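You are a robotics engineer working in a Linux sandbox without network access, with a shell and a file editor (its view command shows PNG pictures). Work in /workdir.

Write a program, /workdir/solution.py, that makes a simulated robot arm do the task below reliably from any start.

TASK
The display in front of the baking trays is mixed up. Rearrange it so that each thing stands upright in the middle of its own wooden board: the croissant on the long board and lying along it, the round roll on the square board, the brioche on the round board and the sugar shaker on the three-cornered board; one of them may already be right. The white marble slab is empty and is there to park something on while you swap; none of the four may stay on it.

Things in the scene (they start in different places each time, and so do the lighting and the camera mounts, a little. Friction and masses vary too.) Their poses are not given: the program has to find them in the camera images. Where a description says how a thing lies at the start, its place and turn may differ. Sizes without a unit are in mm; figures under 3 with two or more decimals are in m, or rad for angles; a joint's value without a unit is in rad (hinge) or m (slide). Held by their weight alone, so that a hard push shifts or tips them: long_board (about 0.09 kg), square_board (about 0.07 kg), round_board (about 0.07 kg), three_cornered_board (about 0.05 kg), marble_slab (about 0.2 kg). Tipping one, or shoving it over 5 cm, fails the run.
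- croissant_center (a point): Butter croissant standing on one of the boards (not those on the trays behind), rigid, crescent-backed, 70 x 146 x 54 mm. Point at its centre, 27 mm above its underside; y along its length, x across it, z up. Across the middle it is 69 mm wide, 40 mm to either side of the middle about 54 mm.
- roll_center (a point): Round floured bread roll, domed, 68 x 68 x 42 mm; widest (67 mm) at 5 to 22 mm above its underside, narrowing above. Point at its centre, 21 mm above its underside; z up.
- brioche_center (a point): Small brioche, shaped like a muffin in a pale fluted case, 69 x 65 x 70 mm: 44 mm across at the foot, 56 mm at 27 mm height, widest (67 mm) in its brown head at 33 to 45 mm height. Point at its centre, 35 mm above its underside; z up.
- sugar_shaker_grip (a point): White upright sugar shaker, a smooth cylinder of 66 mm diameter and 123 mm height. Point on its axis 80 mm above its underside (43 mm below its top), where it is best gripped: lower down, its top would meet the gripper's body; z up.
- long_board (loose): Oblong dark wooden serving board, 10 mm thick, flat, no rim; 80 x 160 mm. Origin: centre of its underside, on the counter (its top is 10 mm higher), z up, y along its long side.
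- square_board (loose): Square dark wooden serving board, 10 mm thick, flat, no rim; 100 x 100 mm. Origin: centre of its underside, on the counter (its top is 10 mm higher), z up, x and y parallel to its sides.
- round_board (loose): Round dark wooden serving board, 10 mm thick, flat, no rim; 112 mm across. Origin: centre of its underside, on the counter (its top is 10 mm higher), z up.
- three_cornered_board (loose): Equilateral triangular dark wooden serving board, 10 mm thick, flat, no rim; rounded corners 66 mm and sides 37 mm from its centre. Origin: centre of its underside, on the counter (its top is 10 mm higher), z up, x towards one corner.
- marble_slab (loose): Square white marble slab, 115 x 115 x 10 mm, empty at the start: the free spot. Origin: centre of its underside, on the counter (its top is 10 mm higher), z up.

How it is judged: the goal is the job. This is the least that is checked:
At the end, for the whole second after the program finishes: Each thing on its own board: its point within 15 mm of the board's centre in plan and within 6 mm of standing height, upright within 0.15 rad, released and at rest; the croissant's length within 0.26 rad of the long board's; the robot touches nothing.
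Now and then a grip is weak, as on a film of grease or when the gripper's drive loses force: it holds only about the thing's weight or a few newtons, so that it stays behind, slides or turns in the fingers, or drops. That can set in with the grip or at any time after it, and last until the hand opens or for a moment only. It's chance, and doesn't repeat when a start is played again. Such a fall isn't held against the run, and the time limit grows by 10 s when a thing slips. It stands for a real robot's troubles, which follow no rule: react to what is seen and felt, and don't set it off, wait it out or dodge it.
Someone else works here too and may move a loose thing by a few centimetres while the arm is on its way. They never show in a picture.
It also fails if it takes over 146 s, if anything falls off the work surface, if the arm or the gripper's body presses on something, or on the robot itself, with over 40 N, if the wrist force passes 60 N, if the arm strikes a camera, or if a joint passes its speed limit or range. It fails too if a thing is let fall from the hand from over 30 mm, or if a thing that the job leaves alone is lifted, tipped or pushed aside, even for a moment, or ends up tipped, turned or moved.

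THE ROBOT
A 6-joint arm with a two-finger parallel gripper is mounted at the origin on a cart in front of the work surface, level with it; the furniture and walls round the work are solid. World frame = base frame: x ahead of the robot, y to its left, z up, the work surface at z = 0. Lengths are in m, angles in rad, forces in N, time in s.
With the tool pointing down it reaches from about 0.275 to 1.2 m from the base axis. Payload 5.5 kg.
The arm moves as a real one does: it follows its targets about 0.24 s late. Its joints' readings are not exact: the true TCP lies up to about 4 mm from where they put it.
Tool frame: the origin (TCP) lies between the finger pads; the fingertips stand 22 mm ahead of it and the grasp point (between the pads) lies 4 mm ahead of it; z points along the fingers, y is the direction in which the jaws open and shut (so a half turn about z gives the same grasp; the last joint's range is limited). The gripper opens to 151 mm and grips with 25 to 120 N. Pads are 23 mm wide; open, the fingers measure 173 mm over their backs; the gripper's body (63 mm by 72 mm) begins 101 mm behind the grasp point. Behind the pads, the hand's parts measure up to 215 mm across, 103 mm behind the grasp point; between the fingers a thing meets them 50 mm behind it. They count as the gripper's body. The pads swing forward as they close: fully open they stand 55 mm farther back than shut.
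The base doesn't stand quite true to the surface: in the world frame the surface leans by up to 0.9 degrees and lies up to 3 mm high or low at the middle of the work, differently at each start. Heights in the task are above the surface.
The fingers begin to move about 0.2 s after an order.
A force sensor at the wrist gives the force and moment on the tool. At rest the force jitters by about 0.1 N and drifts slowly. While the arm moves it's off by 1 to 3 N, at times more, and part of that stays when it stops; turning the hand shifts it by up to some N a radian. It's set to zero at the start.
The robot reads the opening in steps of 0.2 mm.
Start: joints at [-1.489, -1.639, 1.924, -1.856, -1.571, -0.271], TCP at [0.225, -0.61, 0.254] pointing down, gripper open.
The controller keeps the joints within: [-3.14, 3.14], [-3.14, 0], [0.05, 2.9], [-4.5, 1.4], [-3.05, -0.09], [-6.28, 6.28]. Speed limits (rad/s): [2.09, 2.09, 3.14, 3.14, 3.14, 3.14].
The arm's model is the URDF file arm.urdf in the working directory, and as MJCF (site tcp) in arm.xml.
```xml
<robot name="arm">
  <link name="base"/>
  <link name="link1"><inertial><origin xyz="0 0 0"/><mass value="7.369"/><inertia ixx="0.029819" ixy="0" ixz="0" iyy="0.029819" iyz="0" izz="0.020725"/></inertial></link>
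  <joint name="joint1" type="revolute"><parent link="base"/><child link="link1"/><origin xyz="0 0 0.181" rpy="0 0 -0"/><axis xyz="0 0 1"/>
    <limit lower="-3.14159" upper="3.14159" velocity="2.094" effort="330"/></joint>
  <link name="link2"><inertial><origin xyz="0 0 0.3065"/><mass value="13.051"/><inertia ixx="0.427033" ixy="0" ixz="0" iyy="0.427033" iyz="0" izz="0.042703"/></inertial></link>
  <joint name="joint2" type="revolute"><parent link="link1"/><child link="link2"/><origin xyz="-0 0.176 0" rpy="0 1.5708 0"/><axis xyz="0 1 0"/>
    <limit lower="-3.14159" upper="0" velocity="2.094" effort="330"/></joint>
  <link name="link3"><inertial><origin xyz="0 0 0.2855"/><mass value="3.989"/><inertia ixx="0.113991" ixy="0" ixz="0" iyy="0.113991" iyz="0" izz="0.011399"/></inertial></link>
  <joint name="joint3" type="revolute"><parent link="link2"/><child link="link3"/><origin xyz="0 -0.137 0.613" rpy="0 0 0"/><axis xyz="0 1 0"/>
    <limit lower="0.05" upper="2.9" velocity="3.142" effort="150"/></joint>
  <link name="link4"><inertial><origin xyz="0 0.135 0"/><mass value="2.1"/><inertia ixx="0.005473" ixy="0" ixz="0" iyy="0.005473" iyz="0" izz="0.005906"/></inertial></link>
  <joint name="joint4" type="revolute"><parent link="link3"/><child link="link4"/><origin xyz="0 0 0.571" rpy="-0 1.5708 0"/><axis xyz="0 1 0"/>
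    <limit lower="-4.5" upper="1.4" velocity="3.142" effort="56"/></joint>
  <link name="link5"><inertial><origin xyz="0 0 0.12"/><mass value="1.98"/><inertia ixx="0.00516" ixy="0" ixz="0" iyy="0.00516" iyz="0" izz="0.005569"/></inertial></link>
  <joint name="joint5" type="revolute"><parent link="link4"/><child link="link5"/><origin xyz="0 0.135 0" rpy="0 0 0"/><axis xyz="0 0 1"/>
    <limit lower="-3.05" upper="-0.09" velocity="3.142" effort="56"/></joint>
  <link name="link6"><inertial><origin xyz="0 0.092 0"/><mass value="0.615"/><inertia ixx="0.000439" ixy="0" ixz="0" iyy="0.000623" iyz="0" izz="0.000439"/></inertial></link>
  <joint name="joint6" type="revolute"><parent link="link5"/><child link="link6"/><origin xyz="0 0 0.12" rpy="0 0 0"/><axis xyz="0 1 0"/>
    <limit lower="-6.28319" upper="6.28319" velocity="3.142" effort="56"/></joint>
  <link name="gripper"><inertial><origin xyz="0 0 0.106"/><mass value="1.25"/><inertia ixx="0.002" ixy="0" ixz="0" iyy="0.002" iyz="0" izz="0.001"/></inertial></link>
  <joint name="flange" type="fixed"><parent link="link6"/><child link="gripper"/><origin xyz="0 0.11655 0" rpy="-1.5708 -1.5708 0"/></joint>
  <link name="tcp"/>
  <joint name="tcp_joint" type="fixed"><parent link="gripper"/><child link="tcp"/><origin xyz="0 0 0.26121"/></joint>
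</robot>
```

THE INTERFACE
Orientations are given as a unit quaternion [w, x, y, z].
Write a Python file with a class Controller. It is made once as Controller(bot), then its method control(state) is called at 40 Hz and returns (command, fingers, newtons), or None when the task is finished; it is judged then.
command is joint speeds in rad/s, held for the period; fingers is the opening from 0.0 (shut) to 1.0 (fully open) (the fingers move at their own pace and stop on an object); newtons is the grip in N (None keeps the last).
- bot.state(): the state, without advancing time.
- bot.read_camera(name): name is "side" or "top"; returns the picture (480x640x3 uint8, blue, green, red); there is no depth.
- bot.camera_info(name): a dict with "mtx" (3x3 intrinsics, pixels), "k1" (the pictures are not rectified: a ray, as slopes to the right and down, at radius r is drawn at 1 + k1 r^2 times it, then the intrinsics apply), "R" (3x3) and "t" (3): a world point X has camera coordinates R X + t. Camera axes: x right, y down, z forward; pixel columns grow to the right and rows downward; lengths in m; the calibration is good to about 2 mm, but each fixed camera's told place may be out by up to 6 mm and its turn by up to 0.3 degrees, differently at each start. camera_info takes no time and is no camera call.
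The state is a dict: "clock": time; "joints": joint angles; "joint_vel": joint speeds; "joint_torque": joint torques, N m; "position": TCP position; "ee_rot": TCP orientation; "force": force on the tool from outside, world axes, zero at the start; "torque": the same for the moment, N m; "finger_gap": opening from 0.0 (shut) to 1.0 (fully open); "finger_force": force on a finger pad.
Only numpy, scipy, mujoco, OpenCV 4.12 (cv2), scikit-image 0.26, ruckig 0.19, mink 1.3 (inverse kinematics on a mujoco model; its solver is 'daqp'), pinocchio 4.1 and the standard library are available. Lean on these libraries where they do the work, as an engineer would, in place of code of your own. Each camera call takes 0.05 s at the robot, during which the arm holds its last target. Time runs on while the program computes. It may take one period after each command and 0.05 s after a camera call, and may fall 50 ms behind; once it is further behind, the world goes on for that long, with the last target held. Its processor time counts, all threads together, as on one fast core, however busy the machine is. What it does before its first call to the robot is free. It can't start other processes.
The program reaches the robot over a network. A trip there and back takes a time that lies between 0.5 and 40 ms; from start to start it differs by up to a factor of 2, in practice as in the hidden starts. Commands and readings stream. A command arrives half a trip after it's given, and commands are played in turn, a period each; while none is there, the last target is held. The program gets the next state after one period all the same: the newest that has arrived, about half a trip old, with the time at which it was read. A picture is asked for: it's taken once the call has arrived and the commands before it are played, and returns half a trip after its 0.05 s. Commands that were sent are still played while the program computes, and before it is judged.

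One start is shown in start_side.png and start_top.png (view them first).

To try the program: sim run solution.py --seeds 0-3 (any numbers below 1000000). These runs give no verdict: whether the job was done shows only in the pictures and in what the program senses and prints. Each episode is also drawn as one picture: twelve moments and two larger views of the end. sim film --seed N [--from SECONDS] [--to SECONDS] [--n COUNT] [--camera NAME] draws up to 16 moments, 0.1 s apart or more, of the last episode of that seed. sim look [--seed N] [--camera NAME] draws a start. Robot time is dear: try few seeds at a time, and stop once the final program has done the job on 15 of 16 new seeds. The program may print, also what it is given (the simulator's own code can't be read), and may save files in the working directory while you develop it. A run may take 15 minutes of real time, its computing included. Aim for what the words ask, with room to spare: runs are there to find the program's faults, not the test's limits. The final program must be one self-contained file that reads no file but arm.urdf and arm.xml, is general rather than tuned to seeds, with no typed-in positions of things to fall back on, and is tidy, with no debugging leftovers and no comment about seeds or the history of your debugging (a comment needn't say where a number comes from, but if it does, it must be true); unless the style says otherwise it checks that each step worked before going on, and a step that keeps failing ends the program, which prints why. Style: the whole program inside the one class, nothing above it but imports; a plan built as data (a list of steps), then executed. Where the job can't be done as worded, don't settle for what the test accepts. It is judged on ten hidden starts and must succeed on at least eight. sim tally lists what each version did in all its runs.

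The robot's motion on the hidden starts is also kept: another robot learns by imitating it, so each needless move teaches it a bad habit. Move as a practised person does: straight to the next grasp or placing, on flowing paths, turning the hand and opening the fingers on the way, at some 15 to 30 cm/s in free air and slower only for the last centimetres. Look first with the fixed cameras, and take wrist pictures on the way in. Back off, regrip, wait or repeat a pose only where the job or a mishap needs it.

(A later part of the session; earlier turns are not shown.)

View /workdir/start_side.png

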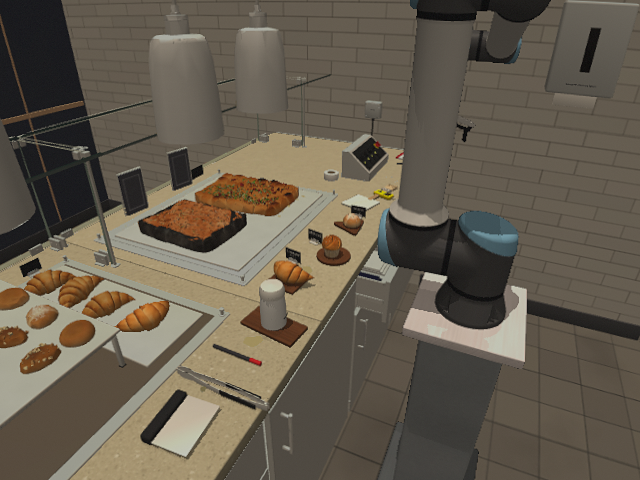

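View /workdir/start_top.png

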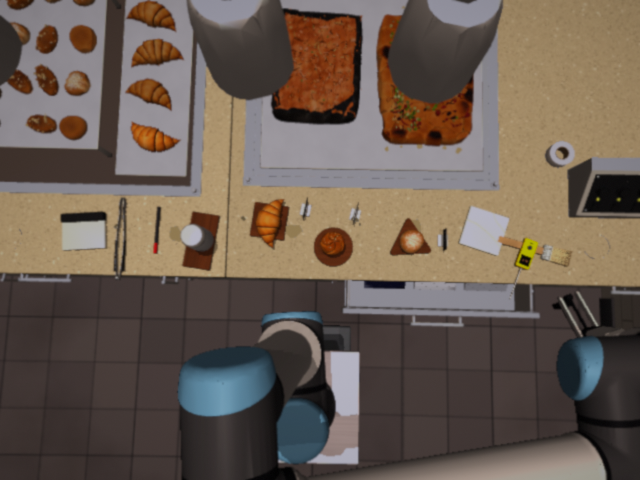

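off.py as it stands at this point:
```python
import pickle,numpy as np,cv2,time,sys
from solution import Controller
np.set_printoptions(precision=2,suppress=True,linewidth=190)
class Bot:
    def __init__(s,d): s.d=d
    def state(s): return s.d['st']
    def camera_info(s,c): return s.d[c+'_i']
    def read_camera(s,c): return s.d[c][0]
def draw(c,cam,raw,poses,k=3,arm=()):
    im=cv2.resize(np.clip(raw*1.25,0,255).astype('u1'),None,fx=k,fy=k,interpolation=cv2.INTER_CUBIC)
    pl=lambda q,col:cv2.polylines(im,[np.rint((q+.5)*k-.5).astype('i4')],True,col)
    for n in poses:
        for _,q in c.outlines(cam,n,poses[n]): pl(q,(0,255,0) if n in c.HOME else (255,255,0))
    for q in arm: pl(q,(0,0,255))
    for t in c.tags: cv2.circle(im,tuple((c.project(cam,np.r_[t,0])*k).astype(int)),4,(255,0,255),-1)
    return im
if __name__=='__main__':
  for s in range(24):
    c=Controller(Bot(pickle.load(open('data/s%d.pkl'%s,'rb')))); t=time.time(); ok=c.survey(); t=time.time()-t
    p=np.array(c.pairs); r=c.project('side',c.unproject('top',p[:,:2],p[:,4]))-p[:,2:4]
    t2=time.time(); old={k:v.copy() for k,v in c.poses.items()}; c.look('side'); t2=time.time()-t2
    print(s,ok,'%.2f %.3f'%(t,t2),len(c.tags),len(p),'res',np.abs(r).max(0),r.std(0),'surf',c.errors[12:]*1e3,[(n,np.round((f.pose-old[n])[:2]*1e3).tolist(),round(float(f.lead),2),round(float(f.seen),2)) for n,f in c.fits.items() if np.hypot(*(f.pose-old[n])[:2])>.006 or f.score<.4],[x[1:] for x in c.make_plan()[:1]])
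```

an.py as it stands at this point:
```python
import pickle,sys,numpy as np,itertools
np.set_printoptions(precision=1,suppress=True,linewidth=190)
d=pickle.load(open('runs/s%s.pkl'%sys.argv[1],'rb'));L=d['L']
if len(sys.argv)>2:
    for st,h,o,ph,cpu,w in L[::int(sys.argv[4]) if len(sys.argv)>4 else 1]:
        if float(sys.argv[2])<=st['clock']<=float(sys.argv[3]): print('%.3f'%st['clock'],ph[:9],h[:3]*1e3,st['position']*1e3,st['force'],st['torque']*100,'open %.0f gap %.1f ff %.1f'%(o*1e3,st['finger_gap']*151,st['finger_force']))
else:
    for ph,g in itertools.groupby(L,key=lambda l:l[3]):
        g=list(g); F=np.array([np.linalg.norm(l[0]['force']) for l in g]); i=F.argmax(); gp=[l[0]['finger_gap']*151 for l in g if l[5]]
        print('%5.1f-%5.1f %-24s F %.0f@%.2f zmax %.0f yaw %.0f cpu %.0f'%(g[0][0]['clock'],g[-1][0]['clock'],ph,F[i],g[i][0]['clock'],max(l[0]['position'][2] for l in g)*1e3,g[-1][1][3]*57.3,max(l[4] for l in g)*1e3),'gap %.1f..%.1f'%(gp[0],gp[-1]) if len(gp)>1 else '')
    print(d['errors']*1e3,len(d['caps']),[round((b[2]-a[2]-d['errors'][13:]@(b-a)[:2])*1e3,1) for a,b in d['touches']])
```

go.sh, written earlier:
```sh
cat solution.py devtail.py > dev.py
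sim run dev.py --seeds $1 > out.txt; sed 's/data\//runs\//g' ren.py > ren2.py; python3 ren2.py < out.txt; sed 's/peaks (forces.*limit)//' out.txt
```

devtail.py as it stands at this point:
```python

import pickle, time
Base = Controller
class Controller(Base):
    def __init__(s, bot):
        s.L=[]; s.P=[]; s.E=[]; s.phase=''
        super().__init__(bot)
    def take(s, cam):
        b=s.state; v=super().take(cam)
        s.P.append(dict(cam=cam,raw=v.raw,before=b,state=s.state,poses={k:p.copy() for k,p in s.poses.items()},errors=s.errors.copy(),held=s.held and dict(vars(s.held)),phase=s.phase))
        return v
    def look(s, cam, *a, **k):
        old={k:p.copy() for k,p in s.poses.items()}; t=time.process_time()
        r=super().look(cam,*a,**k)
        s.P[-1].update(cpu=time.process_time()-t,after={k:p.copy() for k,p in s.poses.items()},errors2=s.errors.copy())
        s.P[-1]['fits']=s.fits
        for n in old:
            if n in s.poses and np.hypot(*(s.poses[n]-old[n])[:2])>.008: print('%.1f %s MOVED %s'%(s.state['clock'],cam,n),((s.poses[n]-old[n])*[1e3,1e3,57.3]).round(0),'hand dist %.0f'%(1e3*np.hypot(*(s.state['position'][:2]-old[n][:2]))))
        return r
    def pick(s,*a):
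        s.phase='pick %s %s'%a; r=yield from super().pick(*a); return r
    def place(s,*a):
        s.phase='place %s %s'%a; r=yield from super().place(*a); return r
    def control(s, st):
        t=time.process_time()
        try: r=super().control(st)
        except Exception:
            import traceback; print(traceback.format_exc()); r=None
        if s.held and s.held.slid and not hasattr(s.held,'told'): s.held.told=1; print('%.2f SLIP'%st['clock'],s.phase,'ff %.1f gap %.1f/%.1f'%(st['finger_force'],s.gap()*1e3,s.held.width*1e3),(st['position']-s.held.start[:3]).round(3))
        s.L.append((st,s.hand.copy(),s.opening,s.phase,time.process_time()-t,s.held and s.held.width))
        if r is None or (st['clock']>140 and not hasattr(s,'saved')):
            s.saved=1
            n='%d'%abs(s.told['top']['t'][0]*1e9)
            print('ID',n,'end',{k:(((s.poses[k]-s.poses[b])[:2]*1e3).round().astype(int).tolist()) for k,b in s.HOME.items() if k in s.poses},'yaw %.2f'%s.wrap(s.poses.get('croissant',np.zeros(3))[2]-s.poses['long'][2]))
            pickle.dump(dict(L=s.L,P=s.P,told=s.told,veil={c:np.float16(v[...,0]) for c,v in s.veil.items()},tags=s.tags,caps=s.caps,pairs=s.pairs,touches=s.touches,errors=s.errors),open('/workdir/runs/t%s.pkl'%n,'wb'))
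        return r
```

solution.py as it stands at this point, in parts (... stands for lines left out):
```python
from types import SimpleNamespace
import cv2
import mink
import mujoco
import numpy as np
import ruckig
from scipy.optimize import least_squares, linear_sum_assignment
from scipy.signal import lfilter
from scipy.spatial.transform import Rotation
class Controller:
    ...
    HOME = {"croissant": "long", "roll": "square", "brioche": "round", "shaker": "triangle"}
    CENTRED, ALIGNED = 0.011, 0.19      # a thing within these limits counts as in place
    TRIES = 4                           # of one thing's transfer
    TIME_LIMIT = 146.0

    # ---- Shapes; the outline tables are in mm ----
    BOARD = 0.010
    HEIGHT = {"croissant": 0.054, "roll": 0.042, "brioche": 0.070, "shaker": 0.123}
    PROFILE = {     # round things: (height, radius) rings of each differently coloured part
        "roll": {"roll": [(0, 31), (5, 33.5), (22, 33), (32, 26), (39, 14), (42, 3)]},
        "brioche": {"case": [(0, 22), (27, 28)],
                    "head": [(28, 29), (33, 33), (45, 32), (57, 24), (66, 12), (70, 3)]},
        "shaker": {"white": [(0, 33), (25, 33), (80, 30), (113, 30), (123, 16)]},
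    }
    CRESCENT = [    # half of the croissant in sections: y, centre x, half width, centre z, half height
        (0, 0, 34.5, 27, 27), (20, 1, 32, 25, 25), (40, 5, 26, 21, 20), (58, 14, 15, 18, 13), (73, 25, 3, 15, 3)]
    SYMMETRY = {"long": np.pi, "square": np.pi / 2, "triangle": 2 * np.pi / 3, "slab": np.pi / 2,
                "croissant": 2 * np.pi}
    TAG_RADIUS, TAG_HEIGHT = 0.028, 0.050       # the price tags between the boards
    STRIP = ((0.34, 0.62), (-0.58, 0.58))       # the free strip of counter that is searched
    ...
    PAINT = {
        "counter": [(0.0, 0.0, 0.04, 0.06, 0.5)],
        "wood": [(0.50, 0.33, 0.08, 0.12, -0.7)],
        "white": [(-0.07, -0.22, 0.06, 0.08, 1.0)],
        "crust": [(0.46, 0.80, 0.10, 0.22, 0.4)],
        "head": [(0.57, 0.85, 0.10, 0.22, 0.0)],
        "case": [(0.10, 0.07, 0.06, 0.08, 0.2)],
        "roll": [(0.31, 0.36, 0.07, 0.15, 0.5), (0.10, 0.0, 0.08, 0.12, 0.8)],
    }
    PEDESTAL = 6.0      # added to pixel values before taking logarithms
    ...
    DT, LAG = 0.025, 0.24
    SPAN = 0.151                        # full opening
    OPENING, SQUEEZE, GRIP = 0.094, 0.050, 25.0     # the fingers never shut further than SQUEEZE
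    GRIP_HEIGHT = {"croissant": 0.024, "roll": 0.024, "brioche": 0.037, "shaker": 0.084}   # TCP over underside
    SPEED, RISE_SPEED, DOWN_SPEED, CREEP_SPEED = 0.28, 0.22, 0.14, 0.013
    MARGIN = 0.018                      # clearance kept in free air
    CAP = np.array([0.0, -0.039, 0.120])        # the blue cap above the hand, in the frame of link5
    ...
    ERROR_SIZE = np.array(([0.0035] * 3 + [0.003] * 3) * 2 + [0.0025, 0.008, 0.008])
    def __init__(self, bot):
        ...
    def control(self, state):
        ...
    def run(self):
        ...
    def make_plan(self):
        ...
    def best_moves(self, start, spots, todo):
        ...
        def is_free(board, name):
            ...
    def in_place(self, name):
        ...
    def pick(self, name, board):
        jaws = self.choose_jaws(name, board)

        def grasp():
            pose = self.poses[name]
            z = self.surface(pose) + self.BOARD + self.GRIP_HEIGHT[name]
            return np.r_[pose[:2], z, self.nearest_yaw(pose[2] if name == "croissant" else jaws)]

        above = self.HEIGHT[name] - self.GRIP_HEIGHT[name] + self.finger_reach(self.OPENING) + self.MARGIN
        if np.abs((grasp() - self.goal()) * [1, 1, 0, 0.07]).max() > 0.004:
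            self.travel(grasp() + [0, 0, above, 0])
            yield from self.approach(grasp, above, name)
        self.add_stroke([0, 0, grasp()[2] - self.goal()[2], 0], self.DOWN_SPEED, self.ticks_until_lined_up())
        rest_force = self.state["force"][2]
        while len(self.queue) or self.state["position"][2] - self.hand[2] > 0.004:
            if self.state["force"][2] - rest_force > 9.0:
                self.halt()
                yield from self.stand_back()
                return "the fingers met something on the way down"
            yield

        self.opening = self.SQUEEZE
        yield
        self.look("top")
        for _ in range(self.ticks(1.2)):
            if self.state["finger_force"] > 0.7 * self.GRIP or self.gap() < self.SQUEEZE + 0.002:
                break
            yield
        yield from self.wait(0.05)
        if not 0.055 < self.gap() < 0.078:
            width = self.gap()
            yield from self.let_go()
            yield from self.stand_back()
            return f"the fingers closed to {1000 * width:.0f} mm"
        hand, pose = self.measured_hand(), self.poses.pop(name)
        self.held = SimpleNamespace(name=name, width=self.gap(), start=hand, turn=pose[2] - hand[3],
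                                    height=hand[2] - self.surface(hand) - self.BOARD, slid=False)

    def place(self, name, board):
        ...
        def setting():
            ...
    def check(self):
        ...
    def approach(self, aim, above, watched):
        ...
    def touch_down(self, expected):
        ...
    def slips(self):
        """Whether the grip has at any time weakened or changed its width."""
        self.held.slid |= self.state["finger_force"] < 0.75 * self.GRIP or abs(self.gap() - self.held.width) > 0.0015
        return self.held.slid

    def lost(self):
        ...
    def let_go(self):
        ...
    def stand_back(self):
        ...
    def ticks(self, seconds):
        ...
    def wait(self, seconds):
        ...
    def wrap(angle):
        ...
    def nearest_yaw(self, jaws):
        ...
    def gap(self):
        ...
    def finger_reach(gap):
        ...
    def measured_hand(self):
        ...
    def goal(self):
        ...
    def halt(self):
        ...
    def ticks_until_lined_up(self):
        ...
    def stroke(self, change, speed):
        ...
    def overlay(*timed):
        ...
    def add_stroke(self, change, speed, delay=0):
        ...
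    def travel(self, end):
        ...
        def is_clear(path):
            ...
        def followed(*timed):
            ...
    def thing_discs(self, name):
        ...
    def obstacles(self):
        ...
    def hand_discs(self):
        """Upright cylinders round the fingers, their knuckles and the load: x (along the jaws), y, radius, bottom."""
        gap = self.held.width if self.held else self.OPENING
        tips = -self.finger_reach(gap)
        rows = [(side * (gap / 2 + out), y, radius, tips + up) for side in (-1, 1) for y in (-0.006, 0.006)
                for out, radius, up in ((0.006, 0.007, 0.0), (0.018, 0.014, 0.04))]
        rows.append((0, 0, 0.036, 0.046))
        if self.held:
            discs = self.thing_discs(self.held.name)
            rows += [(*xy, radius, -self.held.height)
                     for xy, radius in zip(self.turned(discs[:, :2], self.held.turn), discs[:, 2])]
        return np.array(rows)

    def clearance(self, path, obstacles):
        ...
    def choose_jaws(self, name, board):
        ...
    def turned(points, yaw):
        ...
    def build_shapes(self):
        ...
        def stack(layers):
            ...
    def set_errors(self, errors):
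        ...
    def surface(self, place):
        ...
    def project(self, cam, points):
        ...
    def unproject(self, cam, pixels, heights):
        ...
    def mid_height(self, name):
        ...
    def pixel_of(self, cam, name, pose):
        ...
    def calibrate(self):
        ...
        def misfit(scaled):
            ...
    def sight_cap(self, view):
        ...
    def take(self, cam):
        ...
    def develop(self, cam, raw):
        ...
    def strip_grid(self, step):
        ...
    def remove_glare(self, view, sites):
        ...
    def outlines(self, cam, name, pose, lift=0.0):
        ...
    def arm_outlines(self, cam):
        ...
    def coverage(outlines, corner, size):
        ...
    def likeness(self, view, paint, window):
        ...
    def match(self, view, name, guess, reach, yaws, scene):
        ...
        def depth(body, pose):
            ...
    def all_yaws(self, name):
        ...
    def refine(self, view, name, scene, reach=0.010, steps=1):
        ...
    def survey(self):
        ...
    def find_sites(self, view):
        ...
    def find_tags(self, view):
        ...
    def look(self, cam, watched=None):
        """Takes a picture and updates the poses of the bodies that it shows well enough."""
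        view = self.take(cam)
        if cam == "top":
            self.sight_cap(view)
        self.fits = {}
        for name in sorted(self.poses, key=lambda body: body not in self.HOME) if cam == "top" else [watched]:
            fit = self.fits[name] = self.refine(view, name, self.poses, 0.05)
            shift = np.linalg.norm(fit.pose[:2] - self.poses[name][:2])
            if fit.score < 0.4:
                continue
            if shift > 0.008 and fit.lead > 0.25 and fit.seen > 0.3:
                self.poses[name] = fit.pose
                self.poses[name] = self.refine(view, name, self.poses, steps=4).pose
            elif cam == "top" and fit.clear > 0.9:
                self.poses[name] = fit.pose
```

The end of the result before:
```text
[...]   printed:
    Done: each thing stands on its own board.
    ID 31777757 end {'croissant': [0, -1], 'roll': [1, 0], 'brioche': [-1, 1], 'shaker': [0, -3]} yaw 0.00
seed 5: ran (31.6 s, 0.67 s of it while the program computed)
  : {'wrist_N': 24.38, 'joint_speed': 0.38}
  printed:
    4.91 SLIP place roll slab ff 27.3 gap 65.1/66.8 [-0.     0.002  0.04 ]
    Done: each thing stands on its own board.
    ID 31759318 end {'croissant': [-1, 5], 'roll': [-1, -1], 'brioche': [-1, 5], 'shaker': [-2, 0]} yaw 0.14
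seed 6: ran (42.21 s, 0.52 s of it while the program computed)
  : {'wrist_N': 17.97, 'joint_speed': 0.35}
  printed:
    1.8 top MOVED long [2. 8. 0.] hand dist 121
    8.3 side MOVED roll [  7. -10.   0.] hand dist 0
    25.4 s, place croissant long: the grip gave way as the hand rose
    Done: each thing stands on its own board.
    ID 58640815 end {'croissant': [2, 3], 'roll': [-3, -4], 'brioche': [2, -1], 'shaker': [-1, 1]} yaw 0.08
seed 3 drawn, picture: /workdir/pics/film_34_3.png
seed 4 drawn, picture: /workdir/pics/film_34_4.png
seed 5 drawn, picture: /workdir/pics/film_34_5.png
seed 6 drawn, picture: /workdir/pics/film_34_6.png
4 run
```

```bash
cd /workdir; cat > t7.py <<'E'
from off import *
def ctl(d,p):
    c=Controller(Bot({'st':p['state'],'top_i':d['told']['top'],'side_i':d['told']['side']}))
    c.set_errors(p['errors']); c.veil={k:np.dstack([v.astype('f4')]*3) for k,v in d['veil'].items()}; c.tags=d['tags']; c.poses={k:v.copy() for k,v in p['poses'].items()}
    c.arm.update(p['state']['joints']); c.bot.d.update(top=[p['raw']],side=[p['raw']])
    if p['held']:
        from types import SimpleNamespace as N; c.held=N(**p['held']); c.hand[3]=c.held.start[3]
    return c
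def crop(c,p,poses,at,k=5,r=40):
    u=c.pixel_of(p['cam'],'roll',at).astype(int); im=draw(c,p['cam'],p['raw'],poses,k,c.arm_outlines(p['cam']))
    im=cv2.copyMakeBorder(im,400,400,400,400,0)
    return im[400+(u[1]-r)*k:400+(u[1]+r)*k,400+(u[0]-r)*k:400+(u[0]+r)*k].copy()
if __name__=='__main__':
  rows=[]
  for s in range(7):
    d=pickle.load(open('runs/s%s.pkl'%s,'rb')); P=d['P']
    a=ctl(d,P[2]); b=ctl(d,P[-1]); q=dict(P[-1]['after']); v=b.take('top')
    for i in range(2): q['croissant']=b.refine(v,'croissant',q,steps=4).pose
    print(s,P[2]['poses']['croissant'][2]*57.3,b.wrap(q['croissant'][2]-q['long'][2]),[round(p['held']['width']*1e3,1) for p in P if p['held'] and p['held']['name']=='croissant'])
    rows.append(np.vstack([crop(a,dict(P[2],raw=P[0]['raw'],cam='top'),P[2]['poses'],P[2]['poses']['croissant'],4,36),crop(b,P[-1],q,q['long'],4,36)]))
  cv2.imwrite('pics/a.png',np.hstack(rows))
E
python3 t7.py; python3 an.py 6 24.3 27.5 2 | cut -c1-150
```

View /workdir/pics/a.png

```text
0 286.539889206766 0.14469972266953235 [67.7]
1 281.74313706019257 0.015156588194699339 [67.5, 67.5]
2 261.10706192015755 0.0026128954303210605 [67.5, 67.5]
3 264.19473933697884 0.002820713676067399 [67.7]
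4 261.3260127742404 -0.0025473254029275694 [67.7, 67.7, 67.7]
5 271.14083474208223 0.1234657140054134 [67.7, 67.7]
6 273.46529586990346 0.0803094822308168 [67.2, 67.2]
24.333 pick croi [510.4 211.9  34.2] [510.4 211.8  42. ] [-0.9 -0.3 -0.1] [ 5.7  3.  -0.6] open 94 gap 94.1 ff 0.0
24.383 pick croi [510.4 211.9  34.2] [510.4 211.8  39.6] [-0.4 -0.3  0.3] [ 1.   2.7 -1.5] open 94 gap 94.1 ff 0.0
24.433 pick croi [510.4 211.9  34.2] [510.4 211.8  37.8] [-0.9 -0.2 -0.4] [ 1.9  3.  -2.3] open 50 gap 94.1 ff 0.0
24.533 pick croi [510.4 211.9  34.2] [510.4 211.8  35.8] [-0.8  0.   0.2] [ 2.8  2.8 -1.3] open 50 gap 94.1 ff 0.0
24.583 pick croi [510.4 211.9  34.2] [510.4 211.9  35.3] [-0.5 -0.1  0. ] [ 4.2 -0.  -1.3] open 50 gap 94.1 ff 0.0
24.633 pick croi [510.4 211.9  34.2] [510.4 211.9  34.9] [-0.7  0.4  0.1] [ 3.6 -0.3 -2.7] open 50 gap 94.1 ff 0.0
24.683 pick croi [510.4 211.9  34.2] [510.4 211.9  34.7] [-0.6  0.2 -0.3] [ 3.2 -1.4 -2.6] open 50 gap 87.6 ff 0.0
24.733 pick croi [510.4 211.9  34.2] [510.4 211.9  34.5] [-0.8 -0.   0. ] [ 2.9  1.5 -2.8] open 50 gap 79.7 ff 0.0
24.783 pick croi [510.4 211.9  34.2] [510.4 211.9  34.4] [-1.  -0.2 -0. ] [ 3.3  2.4 -3.4] open 50 gap 71.8 ff 0.0
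24.833 pick croi [510.4 211.9  34.2] [510.7 211.9  34.6] [-1.9 -0.1  7. ] [-9.2 47.2 -4.7] open 50 gap 67.7 ff 25.7
24.883 place cro [510.4 211.9  34.3] [510.8 211.9  34.6] [-1.9 -0.2  6.5] [-4.8 53.  -4.5] open 50 gap 67.7 ff 25.9
24.933 place cro [510.4 211.9  35.2] [510.8 211.9  34.6] [-2.1 -0.3  7.1] [-7.1 63.4 -3.2] open 50 gap 67.7 ff 26.0
24.983 place cro [510.4 211.9  37.5] [510.8 211.9  34.6] [ 0.1 -0.4  1.7] [ -3.8 -14.1  -5.1] open 50 gap 67.5 ff 26.8
25.033 place cro [510.5 211.9  37.6] [510.6 211.9  34.5] [-0.7 -0.2  0.6] [ 0.4 -6.  -1.2] open 86 gap 67.5 ff 18.6
25.083 place cro [510.6 211.9  38.1] [510.4 211.9  34.9] [-0.6  0.2 -0.4] [ 1.   5.3 -0.7] open 86 gap 67.5 ff 18.5
25.133 place cro [510.7 211.9  38.5] [510.4 211.9  35.4] [-0.5  0.3  0.1] [ 2.1  3.7 -1. ] open 86 gap 67.7 ff 13.1
25.183 place cro [510.8 211.9  38.6] [510.4 211.9  36.1] [-0.7  0.5  0.2] [ 3.   3.5 -2.8] open 86 gap 67.7 ff 11.2
25.233 place cro [510.8 211.9  38.6] [510.5 211.9  36.7] [-0.9  0.4  0.6] [ 1.6  6.8 -2.6] open 86 gap 70.4 ff 0.0
25.283 place cro [510.8 211.9  38.6] [510.6 211.9  37.2] [-0.7  0.1  1.1] [ 2.2  3.3 -2.3] open 86 gap 78.0 ff 0.0
25.333 place cro [510.8 211.9  38.6] [510.7 211.9  37.6] [-0.7  0.1  1.1] [ 4.   3.6 -3.2] open 86 gap 85.2 ff 0.0
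25.383 pick croi [510.8 211.9  38.6] [510.7 211.9  38. ] [-0.4  0.2  0.4] [ 3.7  2.5 -2.7] open 86 gap 85.9 ff 0.0
25.483 pick croi [510.8 211.9  38.2] [510.8 211.9  38.3] [-0.5  0.3  0.4] [ 3.6  2.2 -2.5] open 86 gap 85.9 ff 0.0
25.533 pick croi [510.8 211.9  37.1] [510.8 211.9  38.4] [-0.4  0.2  0.2] [ 3.9  2.4 -1.2] open 86 gap 85.9 ff 0.0
25.583 pick croi [510.8 211.9  35.6] [510.8 211.9  38.4] [-0.6  0.3  0.3] [ 4.   1.5 -3.6] open 86 gap 85.9 ff 0.0
25.633 pick croi [510.8 211.9  34.5] [510.8 211.9  38.2] [-0.8  0.2  0.1] [ 2.7  1.4 -1.8] open 86 gap 85.9 ff 0.0
25.683 pick croi [510.8 211.9  34.1] [510.8 211.9  37.8] [-0.7  0.1  0.3] [ 3.9  0.6 -1.9] open 86 gap 85.9 ff 0.0
25.733 pick croi [510.8 211.9  34.1] [510.8 211.9  37.1] [-0.8  0.3  0.1] [ 4.4  2.  -2.6] open 50 gap 85.9 ff 0.0
25.833 pick croi [510.8 211.9  34.1] [510.8 211.9  35.7] [-0.  -0.1  0.1] [ 1.5  1.7 -1.4] open 50 gap 85.9 ff 0.0
25.883 pick croi [510.8 211.9  34.1] [510.7 211.9  35.3] [-0.6 -0.   0.2] [ 3.8  1.9 -2.6] open 50 gap 85.9 ff 0.0
25.933 pick croi [510.8 211.9  34.1] [510.7 211.9  34.9] [-0.7 -0.1 -0.3] [ 3.5  1.5 -1.9] open 50 gap 85.9 ff 0.0
25.983 pick croi [510.8 211.9  34.1] [510.8 211.9  34.7] [-0.8 -0.1 -0.1] [ 4.7  3.4 -3.6] open 50 gap 79.7 ff 0.0
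26.033 pick croi [510.8 211.9  34.1] [510.8 211.9  34.5] [-0.9 -0.2  0.3] [ 9.3  2.7 -2.2] open 50 gap 71.8 ff 0.3
26.083 pick croi [510.8 211.9  34.1] [511.1 211.9  34.6] [-2.5 -0.2  8.7] [-6.1 64.  -5.1] open 50 gap 67.2 ff 25.3
26.133 place cro [510.8 211.9  34.1] [511.2 211.9  34.7] [-2.5 -0.1  7.9] [-10.5  65.8  -4.5] open 50 gap 67.2 ff 25.5
26.183 place cro [510.8 211.9  34.5] [511.2 211.9  34.6] [-2.7 -0.1  8.6] [-13.   81.5  -3.8] open 50 gap 67.2 ff 25.6
26.233 place cro [510.8 211.9  36.1] [511.2 211.9  34.6] [-2.8 -0.1  8.8] [-13.9  83.6  -4.9] open 50 gap 67.2 ff 25.6
26.283 place cro [510.8 211.9  39.4] [511.2 211.9  34.7] [-2.1 -0.1  6.8] [-8.3 55.9 -4.5] open 50 gap 67.2 ff 25.5
26.333 place cro [510.8 211.9  45. ] [511.1 211.9  34.9] [-0.3  0.3  1. ] [ 5.2 -7.5 -1.6] open 50 gap 67.2 ff 26.7
26.383 place cro [510.8 211.9  52.7] [510.8 211.9  35.4] [-1.   0.2 -1.6] [ 2.1  3.7 -2.7] open 50 gap 67.2 ff 27.2
26.433 place cro [510.8 211.9  62.3] [510.6 211.9  37. ] [-0.9  0.6 -2.3] [ 5.8  2.2 -3. ] open 50 gap 67.2 ff 27.2
26.483 place cro [510.8 211.9  72.9] [510.5 211.9  39.9] [-1.2 -0.5 -1.8] [ 2.5  2.3 -1.5] open 50 gap 67.2 ff 27.2
26.533 place cro [510.8 211.9  83.8] [510.5 211.9  44.3] [-0.6 -0.1 -1.6] [ 2.8  3.4 -2.9] open 50 gap 67.2 ff 27.2
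26.583 place cro [510.7 211.5  94.8] [510.5 211.9  50.3] [ 0.2  0.1 -1.1] [ 3.2  2.4 -1.2] open 50 gap 67.2 ff 27.2
26.633 place cro [510.6 210.  105.7] [510.7 211.9  57.5] [-0.4  0.9 -1.3] [ 4.2  1.5 -1.4] open 50 gap 67.2 ff 27.2
26.683 place cro [510.3 206.6 116.7] [510.9 211.8  65.9] [-1.   0.9 -1. ] [ 6.6  1.5 -0.2] open 50 gap 67.2 ff 27.2
26.733 place cro [509.8 201.  127.6] [511.1 211.5  75.1] [-0.2  0.9 -1.5] [12.3  0.2 -1.9] open 50 gap 67.2 ff 27.2
26.783 place cro [509.1 193.2 138.6] [511.2 210.7  84.8] [-0.1  2.1  0.5] [18.   1.1 -3.4] open 50 gap 67.2 ff 27.2
26.833 place cro [508.2 183.1 149.4] [511.1 208.9  94.9] [-1.1  0.7  0.7] [20.4  1.3 -4.2] open 50 gap 67.2 ff 27.2
26.883 place cro [507.1 171.1 159.6] [511.  205.9 105.4] [ 0.3  0.3 -0.7] [25.6  0.9 -2.8] open 50 gap 67.2 ff 27.2
26.933 place cro [505.9 157.8 168.3] [510.7 201.3 116. ] [-0.9  1.1 -1.8] [26.9 -0.4 -2.5] open 50 gap 67.2 ff 27.2
26.983 place cro [504.6 143.9 175. ] [510.3 194.9 126.6] [-1.2  1.6 -0.9] [27.7 -1.3 -3.1] open 50 gap 67.2 ff 27.2
27.033 place cro [503.3 130.  179.4] [509.8 186.8 137. ] [-0.8  1.7 -0.2] [24.3  1.9 -3.1] open 50 gap 67.2 ff 27.2
27.083 place cro [502.1 116.1 181.8] [509.1 177.1 146.8] [-0.  1.  1.] [20.3  1.2 -3.8] open 50 gap 67.2 ff 27.2
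27.133 place cro [500.8 102.1 182.6] [508.3 166.2 155.5] [0.6 2.4 0.5] [14.8  1.4 -3.2] open 50 gap 67.2 ff 27.2
27.183 place cro [499.5  88.2 182.8] [507.4 154.4 162.9] [-0.   0.7  1.5] [11.4  1.3 -2.5] open 50 gap 67.2 ff 27.2
27.233 place cro [498.3  74.3 182.8] [506.3 141.8 168.8] [-1.2 -1.2  1.1] [ 9.5  1.4 -3.7] open 50 gap 67.2 ff 27.2
27.283 place cro [497.   60.4 182.8] [505.1 128.9 173.1] [-1.3 -0.   1.5] [ 7.1  2.4 -1.6] open 50 gap 67.2 ff 27.2
27.333 place cro [495.7  46.5 182.8] [503.8 115.6 176.3] [-1.6 -0.8  2. ] [ 4.5  2.8 -2.1] open 50 gap 67.2 ff 27.2
27.383 place cro [494.5  32.5 182.8] [502.5 102.1 178.4] [-2.9 -0.2 -0. ] [ 4.   1.8 -2. ] open 50 gap 67.2 ff 27.2
27.433 place cro [493.2  18.6 182.8] [501.2  88.5 179.9] [-1.1  0.6 -1.2] [ 3.2  2.2 -1.9] open 50 gap 67.2 ff 27.2
27.483 place cro [491.9   4.7 182.8] [499.9  74.8 180.8] [-1.  -0.3 -0.8] [ 3.7  0.6 -0.6] open 50 gap 67.2 ff 27.2
```

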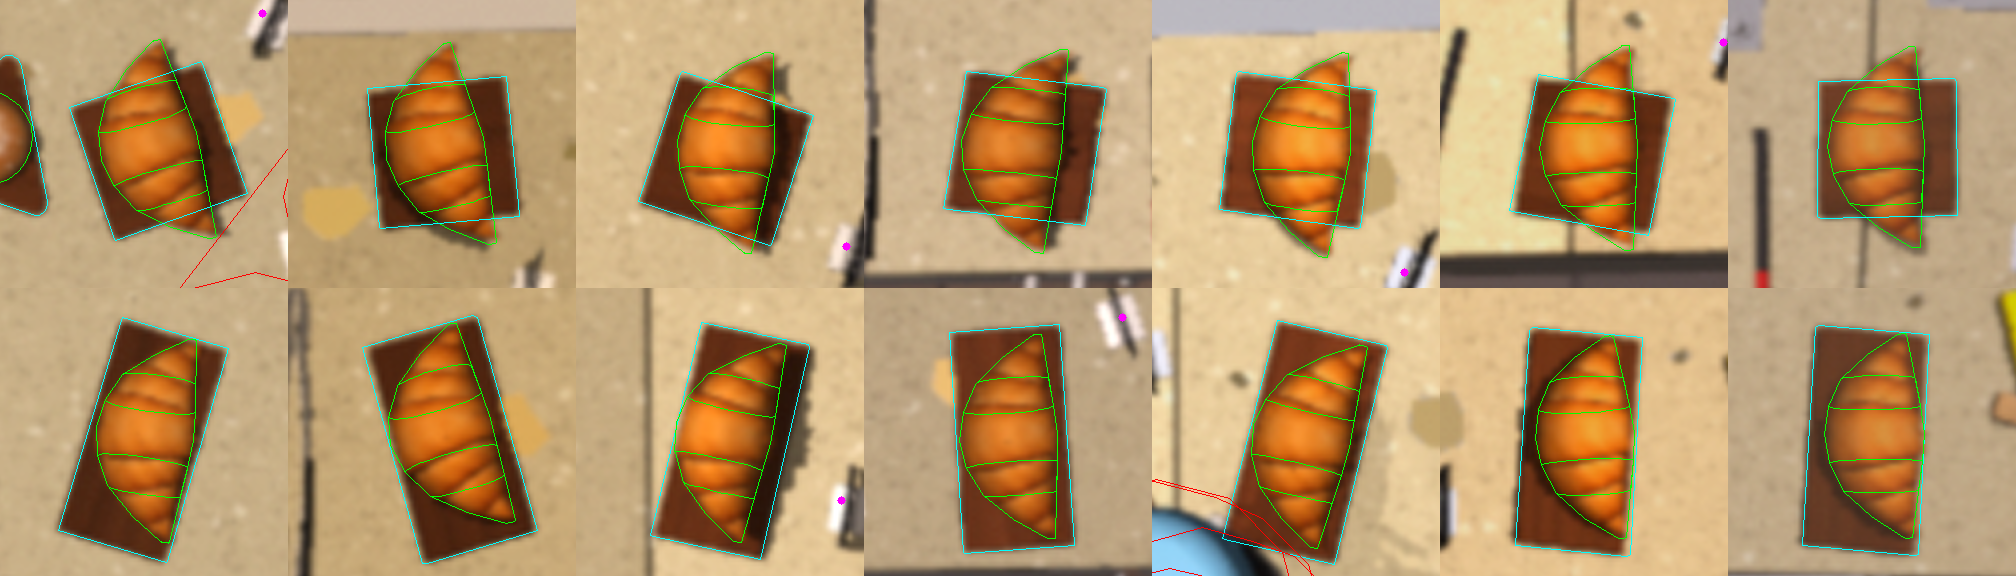

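```bash
cd /workdir; cat > t8.py <<'E'
from t7 import *
ims=[]
for s in sys.argv[1:]:
    d=pickle.load(open('runs/s%s.pkl'%s,'rb'))
    for p in d['P'][2:]:
        if p['cam']!='side': continue
        w=p['phase'].split(); n=w[2] if p['held'] else w[1]
        c=ctl(d,p); v=c.take('side'); f=c.refine(v,n,c.poses,.05); sh=(f.pose-c.poses[n])[:2]*1e3
        if np.hypot(*sh)>6 or f.seen<.4 or f.score<.5:
            print(s,'%.1f'%p['state']['clock'],p['phase'],n,sh.round(),'lead %.2f seen %.2f score %.2f'%(f.lead,f.seen,f.score),len(ims))
            ims.append(crop(c,p,c.poses,c.poses[n],5,32))
while len(ims)%6: ims.append(ims[0]*0)
cv2.imwrite('pics/a.png',np.vstack([np.hstack(ims[i:i+6]) for i in range(0,min(len(ims),30),6)]))
E
python3 t8.py 3 4 5 6
```

View /workdir/pics/a.png

```text
3 8.3 place roll slab roll [ -0. -12.] lead 0.36 seen 0.83 score 1.62 0
3 14.7 place brioche round brioche [ 2. -8.] lead 0.03 seen 0.91 score 1.24 1
3 34.8 place roll square roll [ 3. -6.] lead 0.14 seen 0.53 score 1.31 2
4 7.0 place croissant slab croissant [ 9. -6.] lead 0.19 seen 0.39 score 1.53 3
4 36.7 place croissant long croissant [6. 2.] lead 0.06 seen 0.56 score 1.48 4
5 7.7 place roll slab roll [  3. -10.] lead 0.19 seen 0.95 score 1.38 5
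5 12.6 place shaker triangle triangle [1. 8.] lead 0.17 seen 0.73 score 1.43 6
5 20.6 place croissant long long [ 5. 12.] lead 0.35 seen 0.30 score 1.09 7
5 22.1 place croissant long croissant [-4.  9.] lead 0.08 seen 0.45 score 1.31 8
6 8.3 place roll slab roll [  7. -10.] lead 0.42 seen 0.81 score 1.93 9
6 29.3 place croissant long long [-1.  9.] lead 0.09 seen 0.90 score 1.32 10
6 30.9 place croissant long croissant [ 9. -7.] lead 0.06 seen 0.41 score 1.23 11
6 39.2 place roll square roll [ 0. -8.] lead 0.16 seen 0.47 score 1.57 12
```

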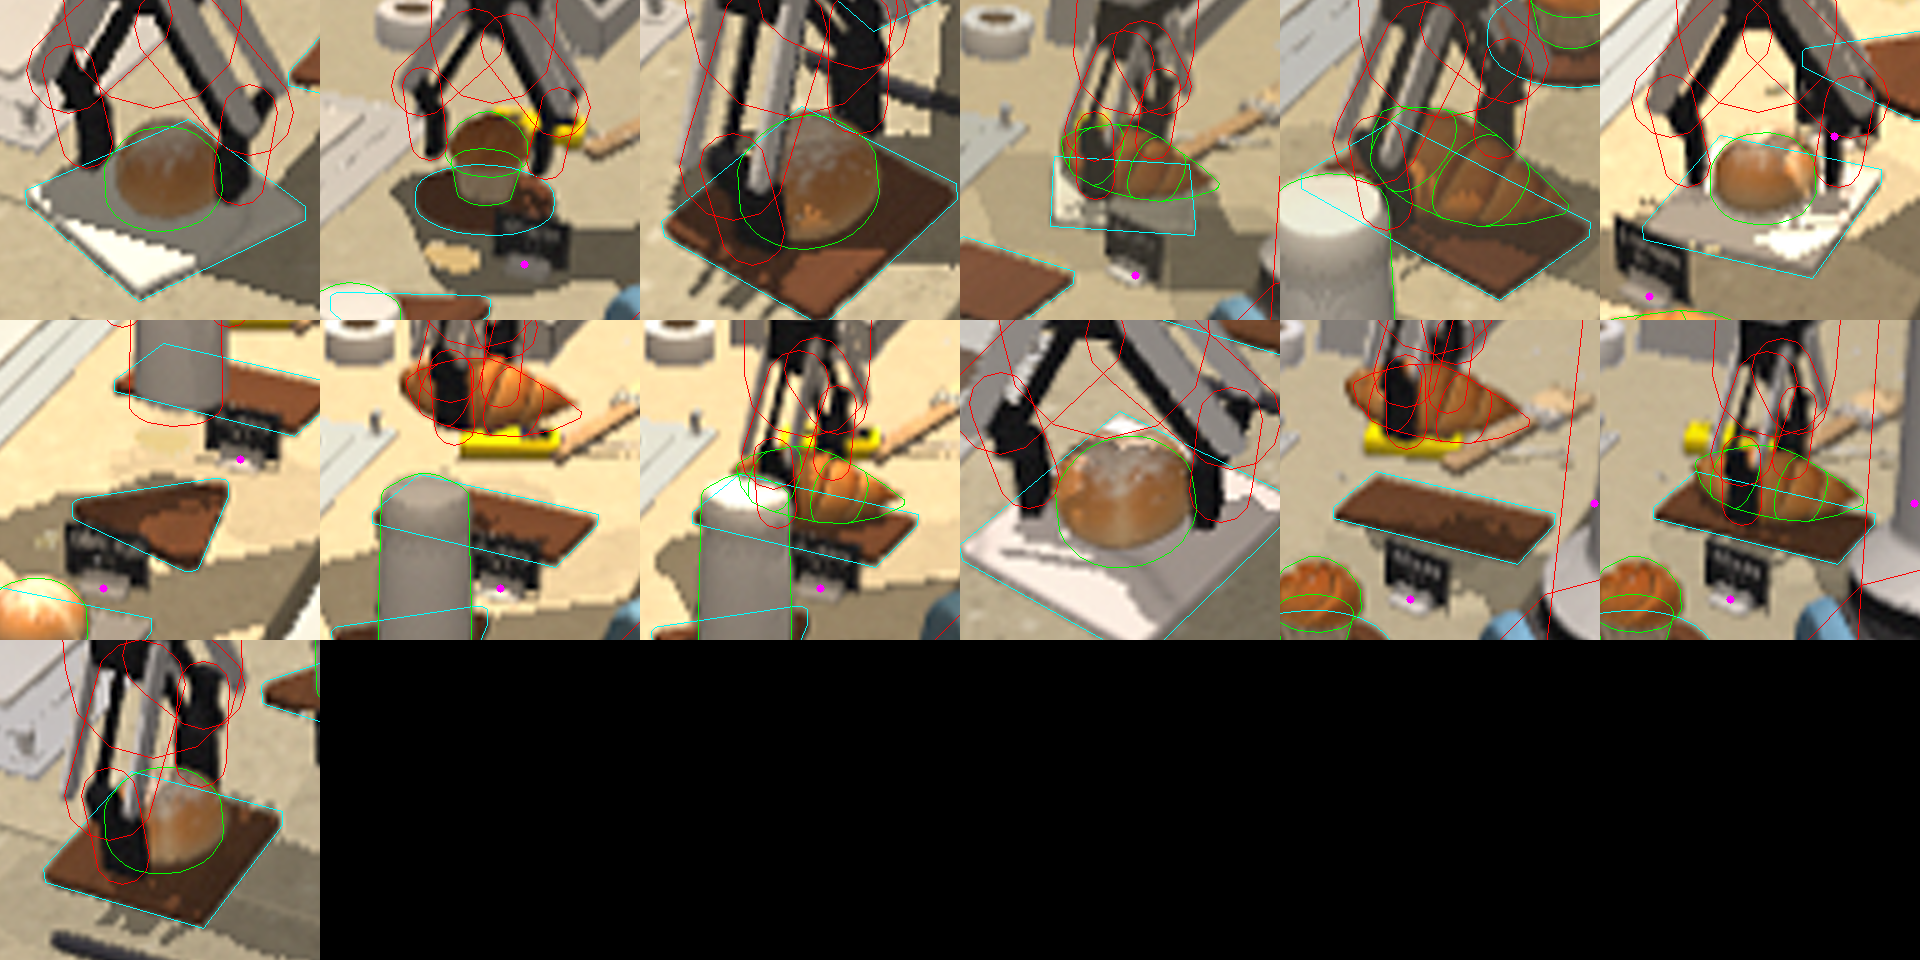

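```bash
cd /workdir; cat > rep.py <<'E'
class F:
    def __init__(s,f): s.f=f; s.s=open(f).read()
    def rep(s,a,b):
        assert s.s.count(a)==1,(a,s.s.count(a)); s.s=s.s.replace(a,b)
    def between(s,a,b,new):
        i=s.s.index(a); j=s.s.index(b,i) if b else len(s.s); s.s=s.s[:i]+new+s.s[j:]
    def save(s): open(s.f,'w').write(s.s)
E
python3 - <<'E'
from rep import F
f=F('solution.py')
f.rep("[(0, 31), (5, 33.5), (22, 33), (32, 26)","[(0, 22), (5, 30), (13, 33), (22, 32), (32, 26)")
f.rep("(0.018, 0.014, 0.04)","(0.018, 0.014, 0.032)")
f.rep("if shift > 0.008 and","if shift > (0.008 if cam == \"top\" else 0.015) and")
f.rep("turn=pose[2] - hand[3],","turn=pose[2] - hand[3] + self.SEATING,")
f.rep("    MARGIN = ","    SEATING = 0.06                      # the croissant turns about this much as the jaws close on it\n    MARGIN = ")
f.rep("self.held.width) > 0.0015","self.held.width) > 0.002")
f.save()
f=F('devtail.py')
f.rep(">.008: print",">.011: print")
f.save()
E
bash go.sh 7-14 | grep -v drawn
```

```text
seed 7: ran (40.18 s, 0.49 s of it while the program computed)
  : {'wrist_N': 29.34, 'joint_speed': 0.36}
  printed:
    7.38 SLIP place brioche slab ff 8.7 gap 64.4/63.4 [-0.03   0.526  0.008]
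    Done: each thing stands on its own board.
    ID 55148406 end {'croissant': [1, -1], 'roll': [0, -2], 'brioche': [2, 1], 'shaker': [2, 7]} yaw -0.06
seed 8: ran (35.08 s, 0.74 s of it while the program computed)
  : {'wrist_N': 18.05, 'joint_speed': 0.42}
  printed:
    Done: each thing stands on its own board.
    ID 35596645 end {'croissant': [0, 4], 'roll': [-1, -6], 'brioche': [10, -4], 'shaker': [-5, -3]} yaw -0.07
seed 9: ran (35.47 s, 0.48 s of it while the program computed)
  : {'wrist_N': 17.77, 'joint_speed': 0.38}
  printed:
    Done: each thing stands on its own board.
    ID 26128911 end {'croissant': [0, 0], 'roll': [-4, -4], 'brioche': [-1, 6], 'shaker': [-2, 4]} yaw -0.00
seed 10: ran (39.98 s, 0.47 s of it while the program computed)
  : {'wrist_N': 20.23, 'joint_speed': 0.42}
  printed:
    21.0 side MOVED croissant [-19.   8. -23.] hand dist 0
    22.6 top MOVED croissant [13. -5. 23.] hand dist 107
    22.6 s, place croissant long: it is not where it was meant to go
    Done: each thing stands on its own board.
    ID 45207941 end {'croissant': [0, 0], 'roll': [-3, 1], 'brioche': [1, 1], 'shaker': [-1, 4]} yaw -0.08
seed 11: ran (39.6 s, 0.56 s of it while the program computed)
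  : {'wrist_N': 18.14, 'joint_speed': 0.37}
  printed:
    10.8 top MOVED roll [  0. -11.   0.] hand dist 248
    Done: each thing stands on its own board.
    ID 40531000 end {'croissant': [3, -3], 'roll': [0, 0], 'brioche': [1, -2], 'shaker': [-4, 5]} yaw -0.08
seed 12: ran (39.41 s, 0.71 s of it while the program computed)
  : {'wrist_N': 19.9, 'joint_speed': 0.35}
  printed:
    Done: each thing stands on its own board.
    ID 55163496 end {'croissant': [0, 0], 'roll': [2, 3], 'brioche': [2, 2], 'shaker': [1, 2]} yaw -0.00
seed 13: ran (32.6 s, 0.76 s of it while the program computed)
  : {'wrist_N': 17.46, 'joint_speed': 0.31}
  printed:
    Done: each thing stands on its own board.
    ID 20612290 end {'croissant': [0, 3], 'roll': [0, -4], 'brioche': [-4, 0], 'shaker': [-1, -2]} yaw -0.09
seed 14: ran (31.54 s, 0.73 s of it while the program computed)
  : {'wrist_N': 17.73, 'joint_speed': 0.3}
  printed:
    Done: each thing stands on its own board.
    ID 21603524 end {'croissant': [-3, 2], 'roll': [2, 6], 'brioche': [6, -6], 'shaker': [-1, 5]} yaw -0.06
8 run
```

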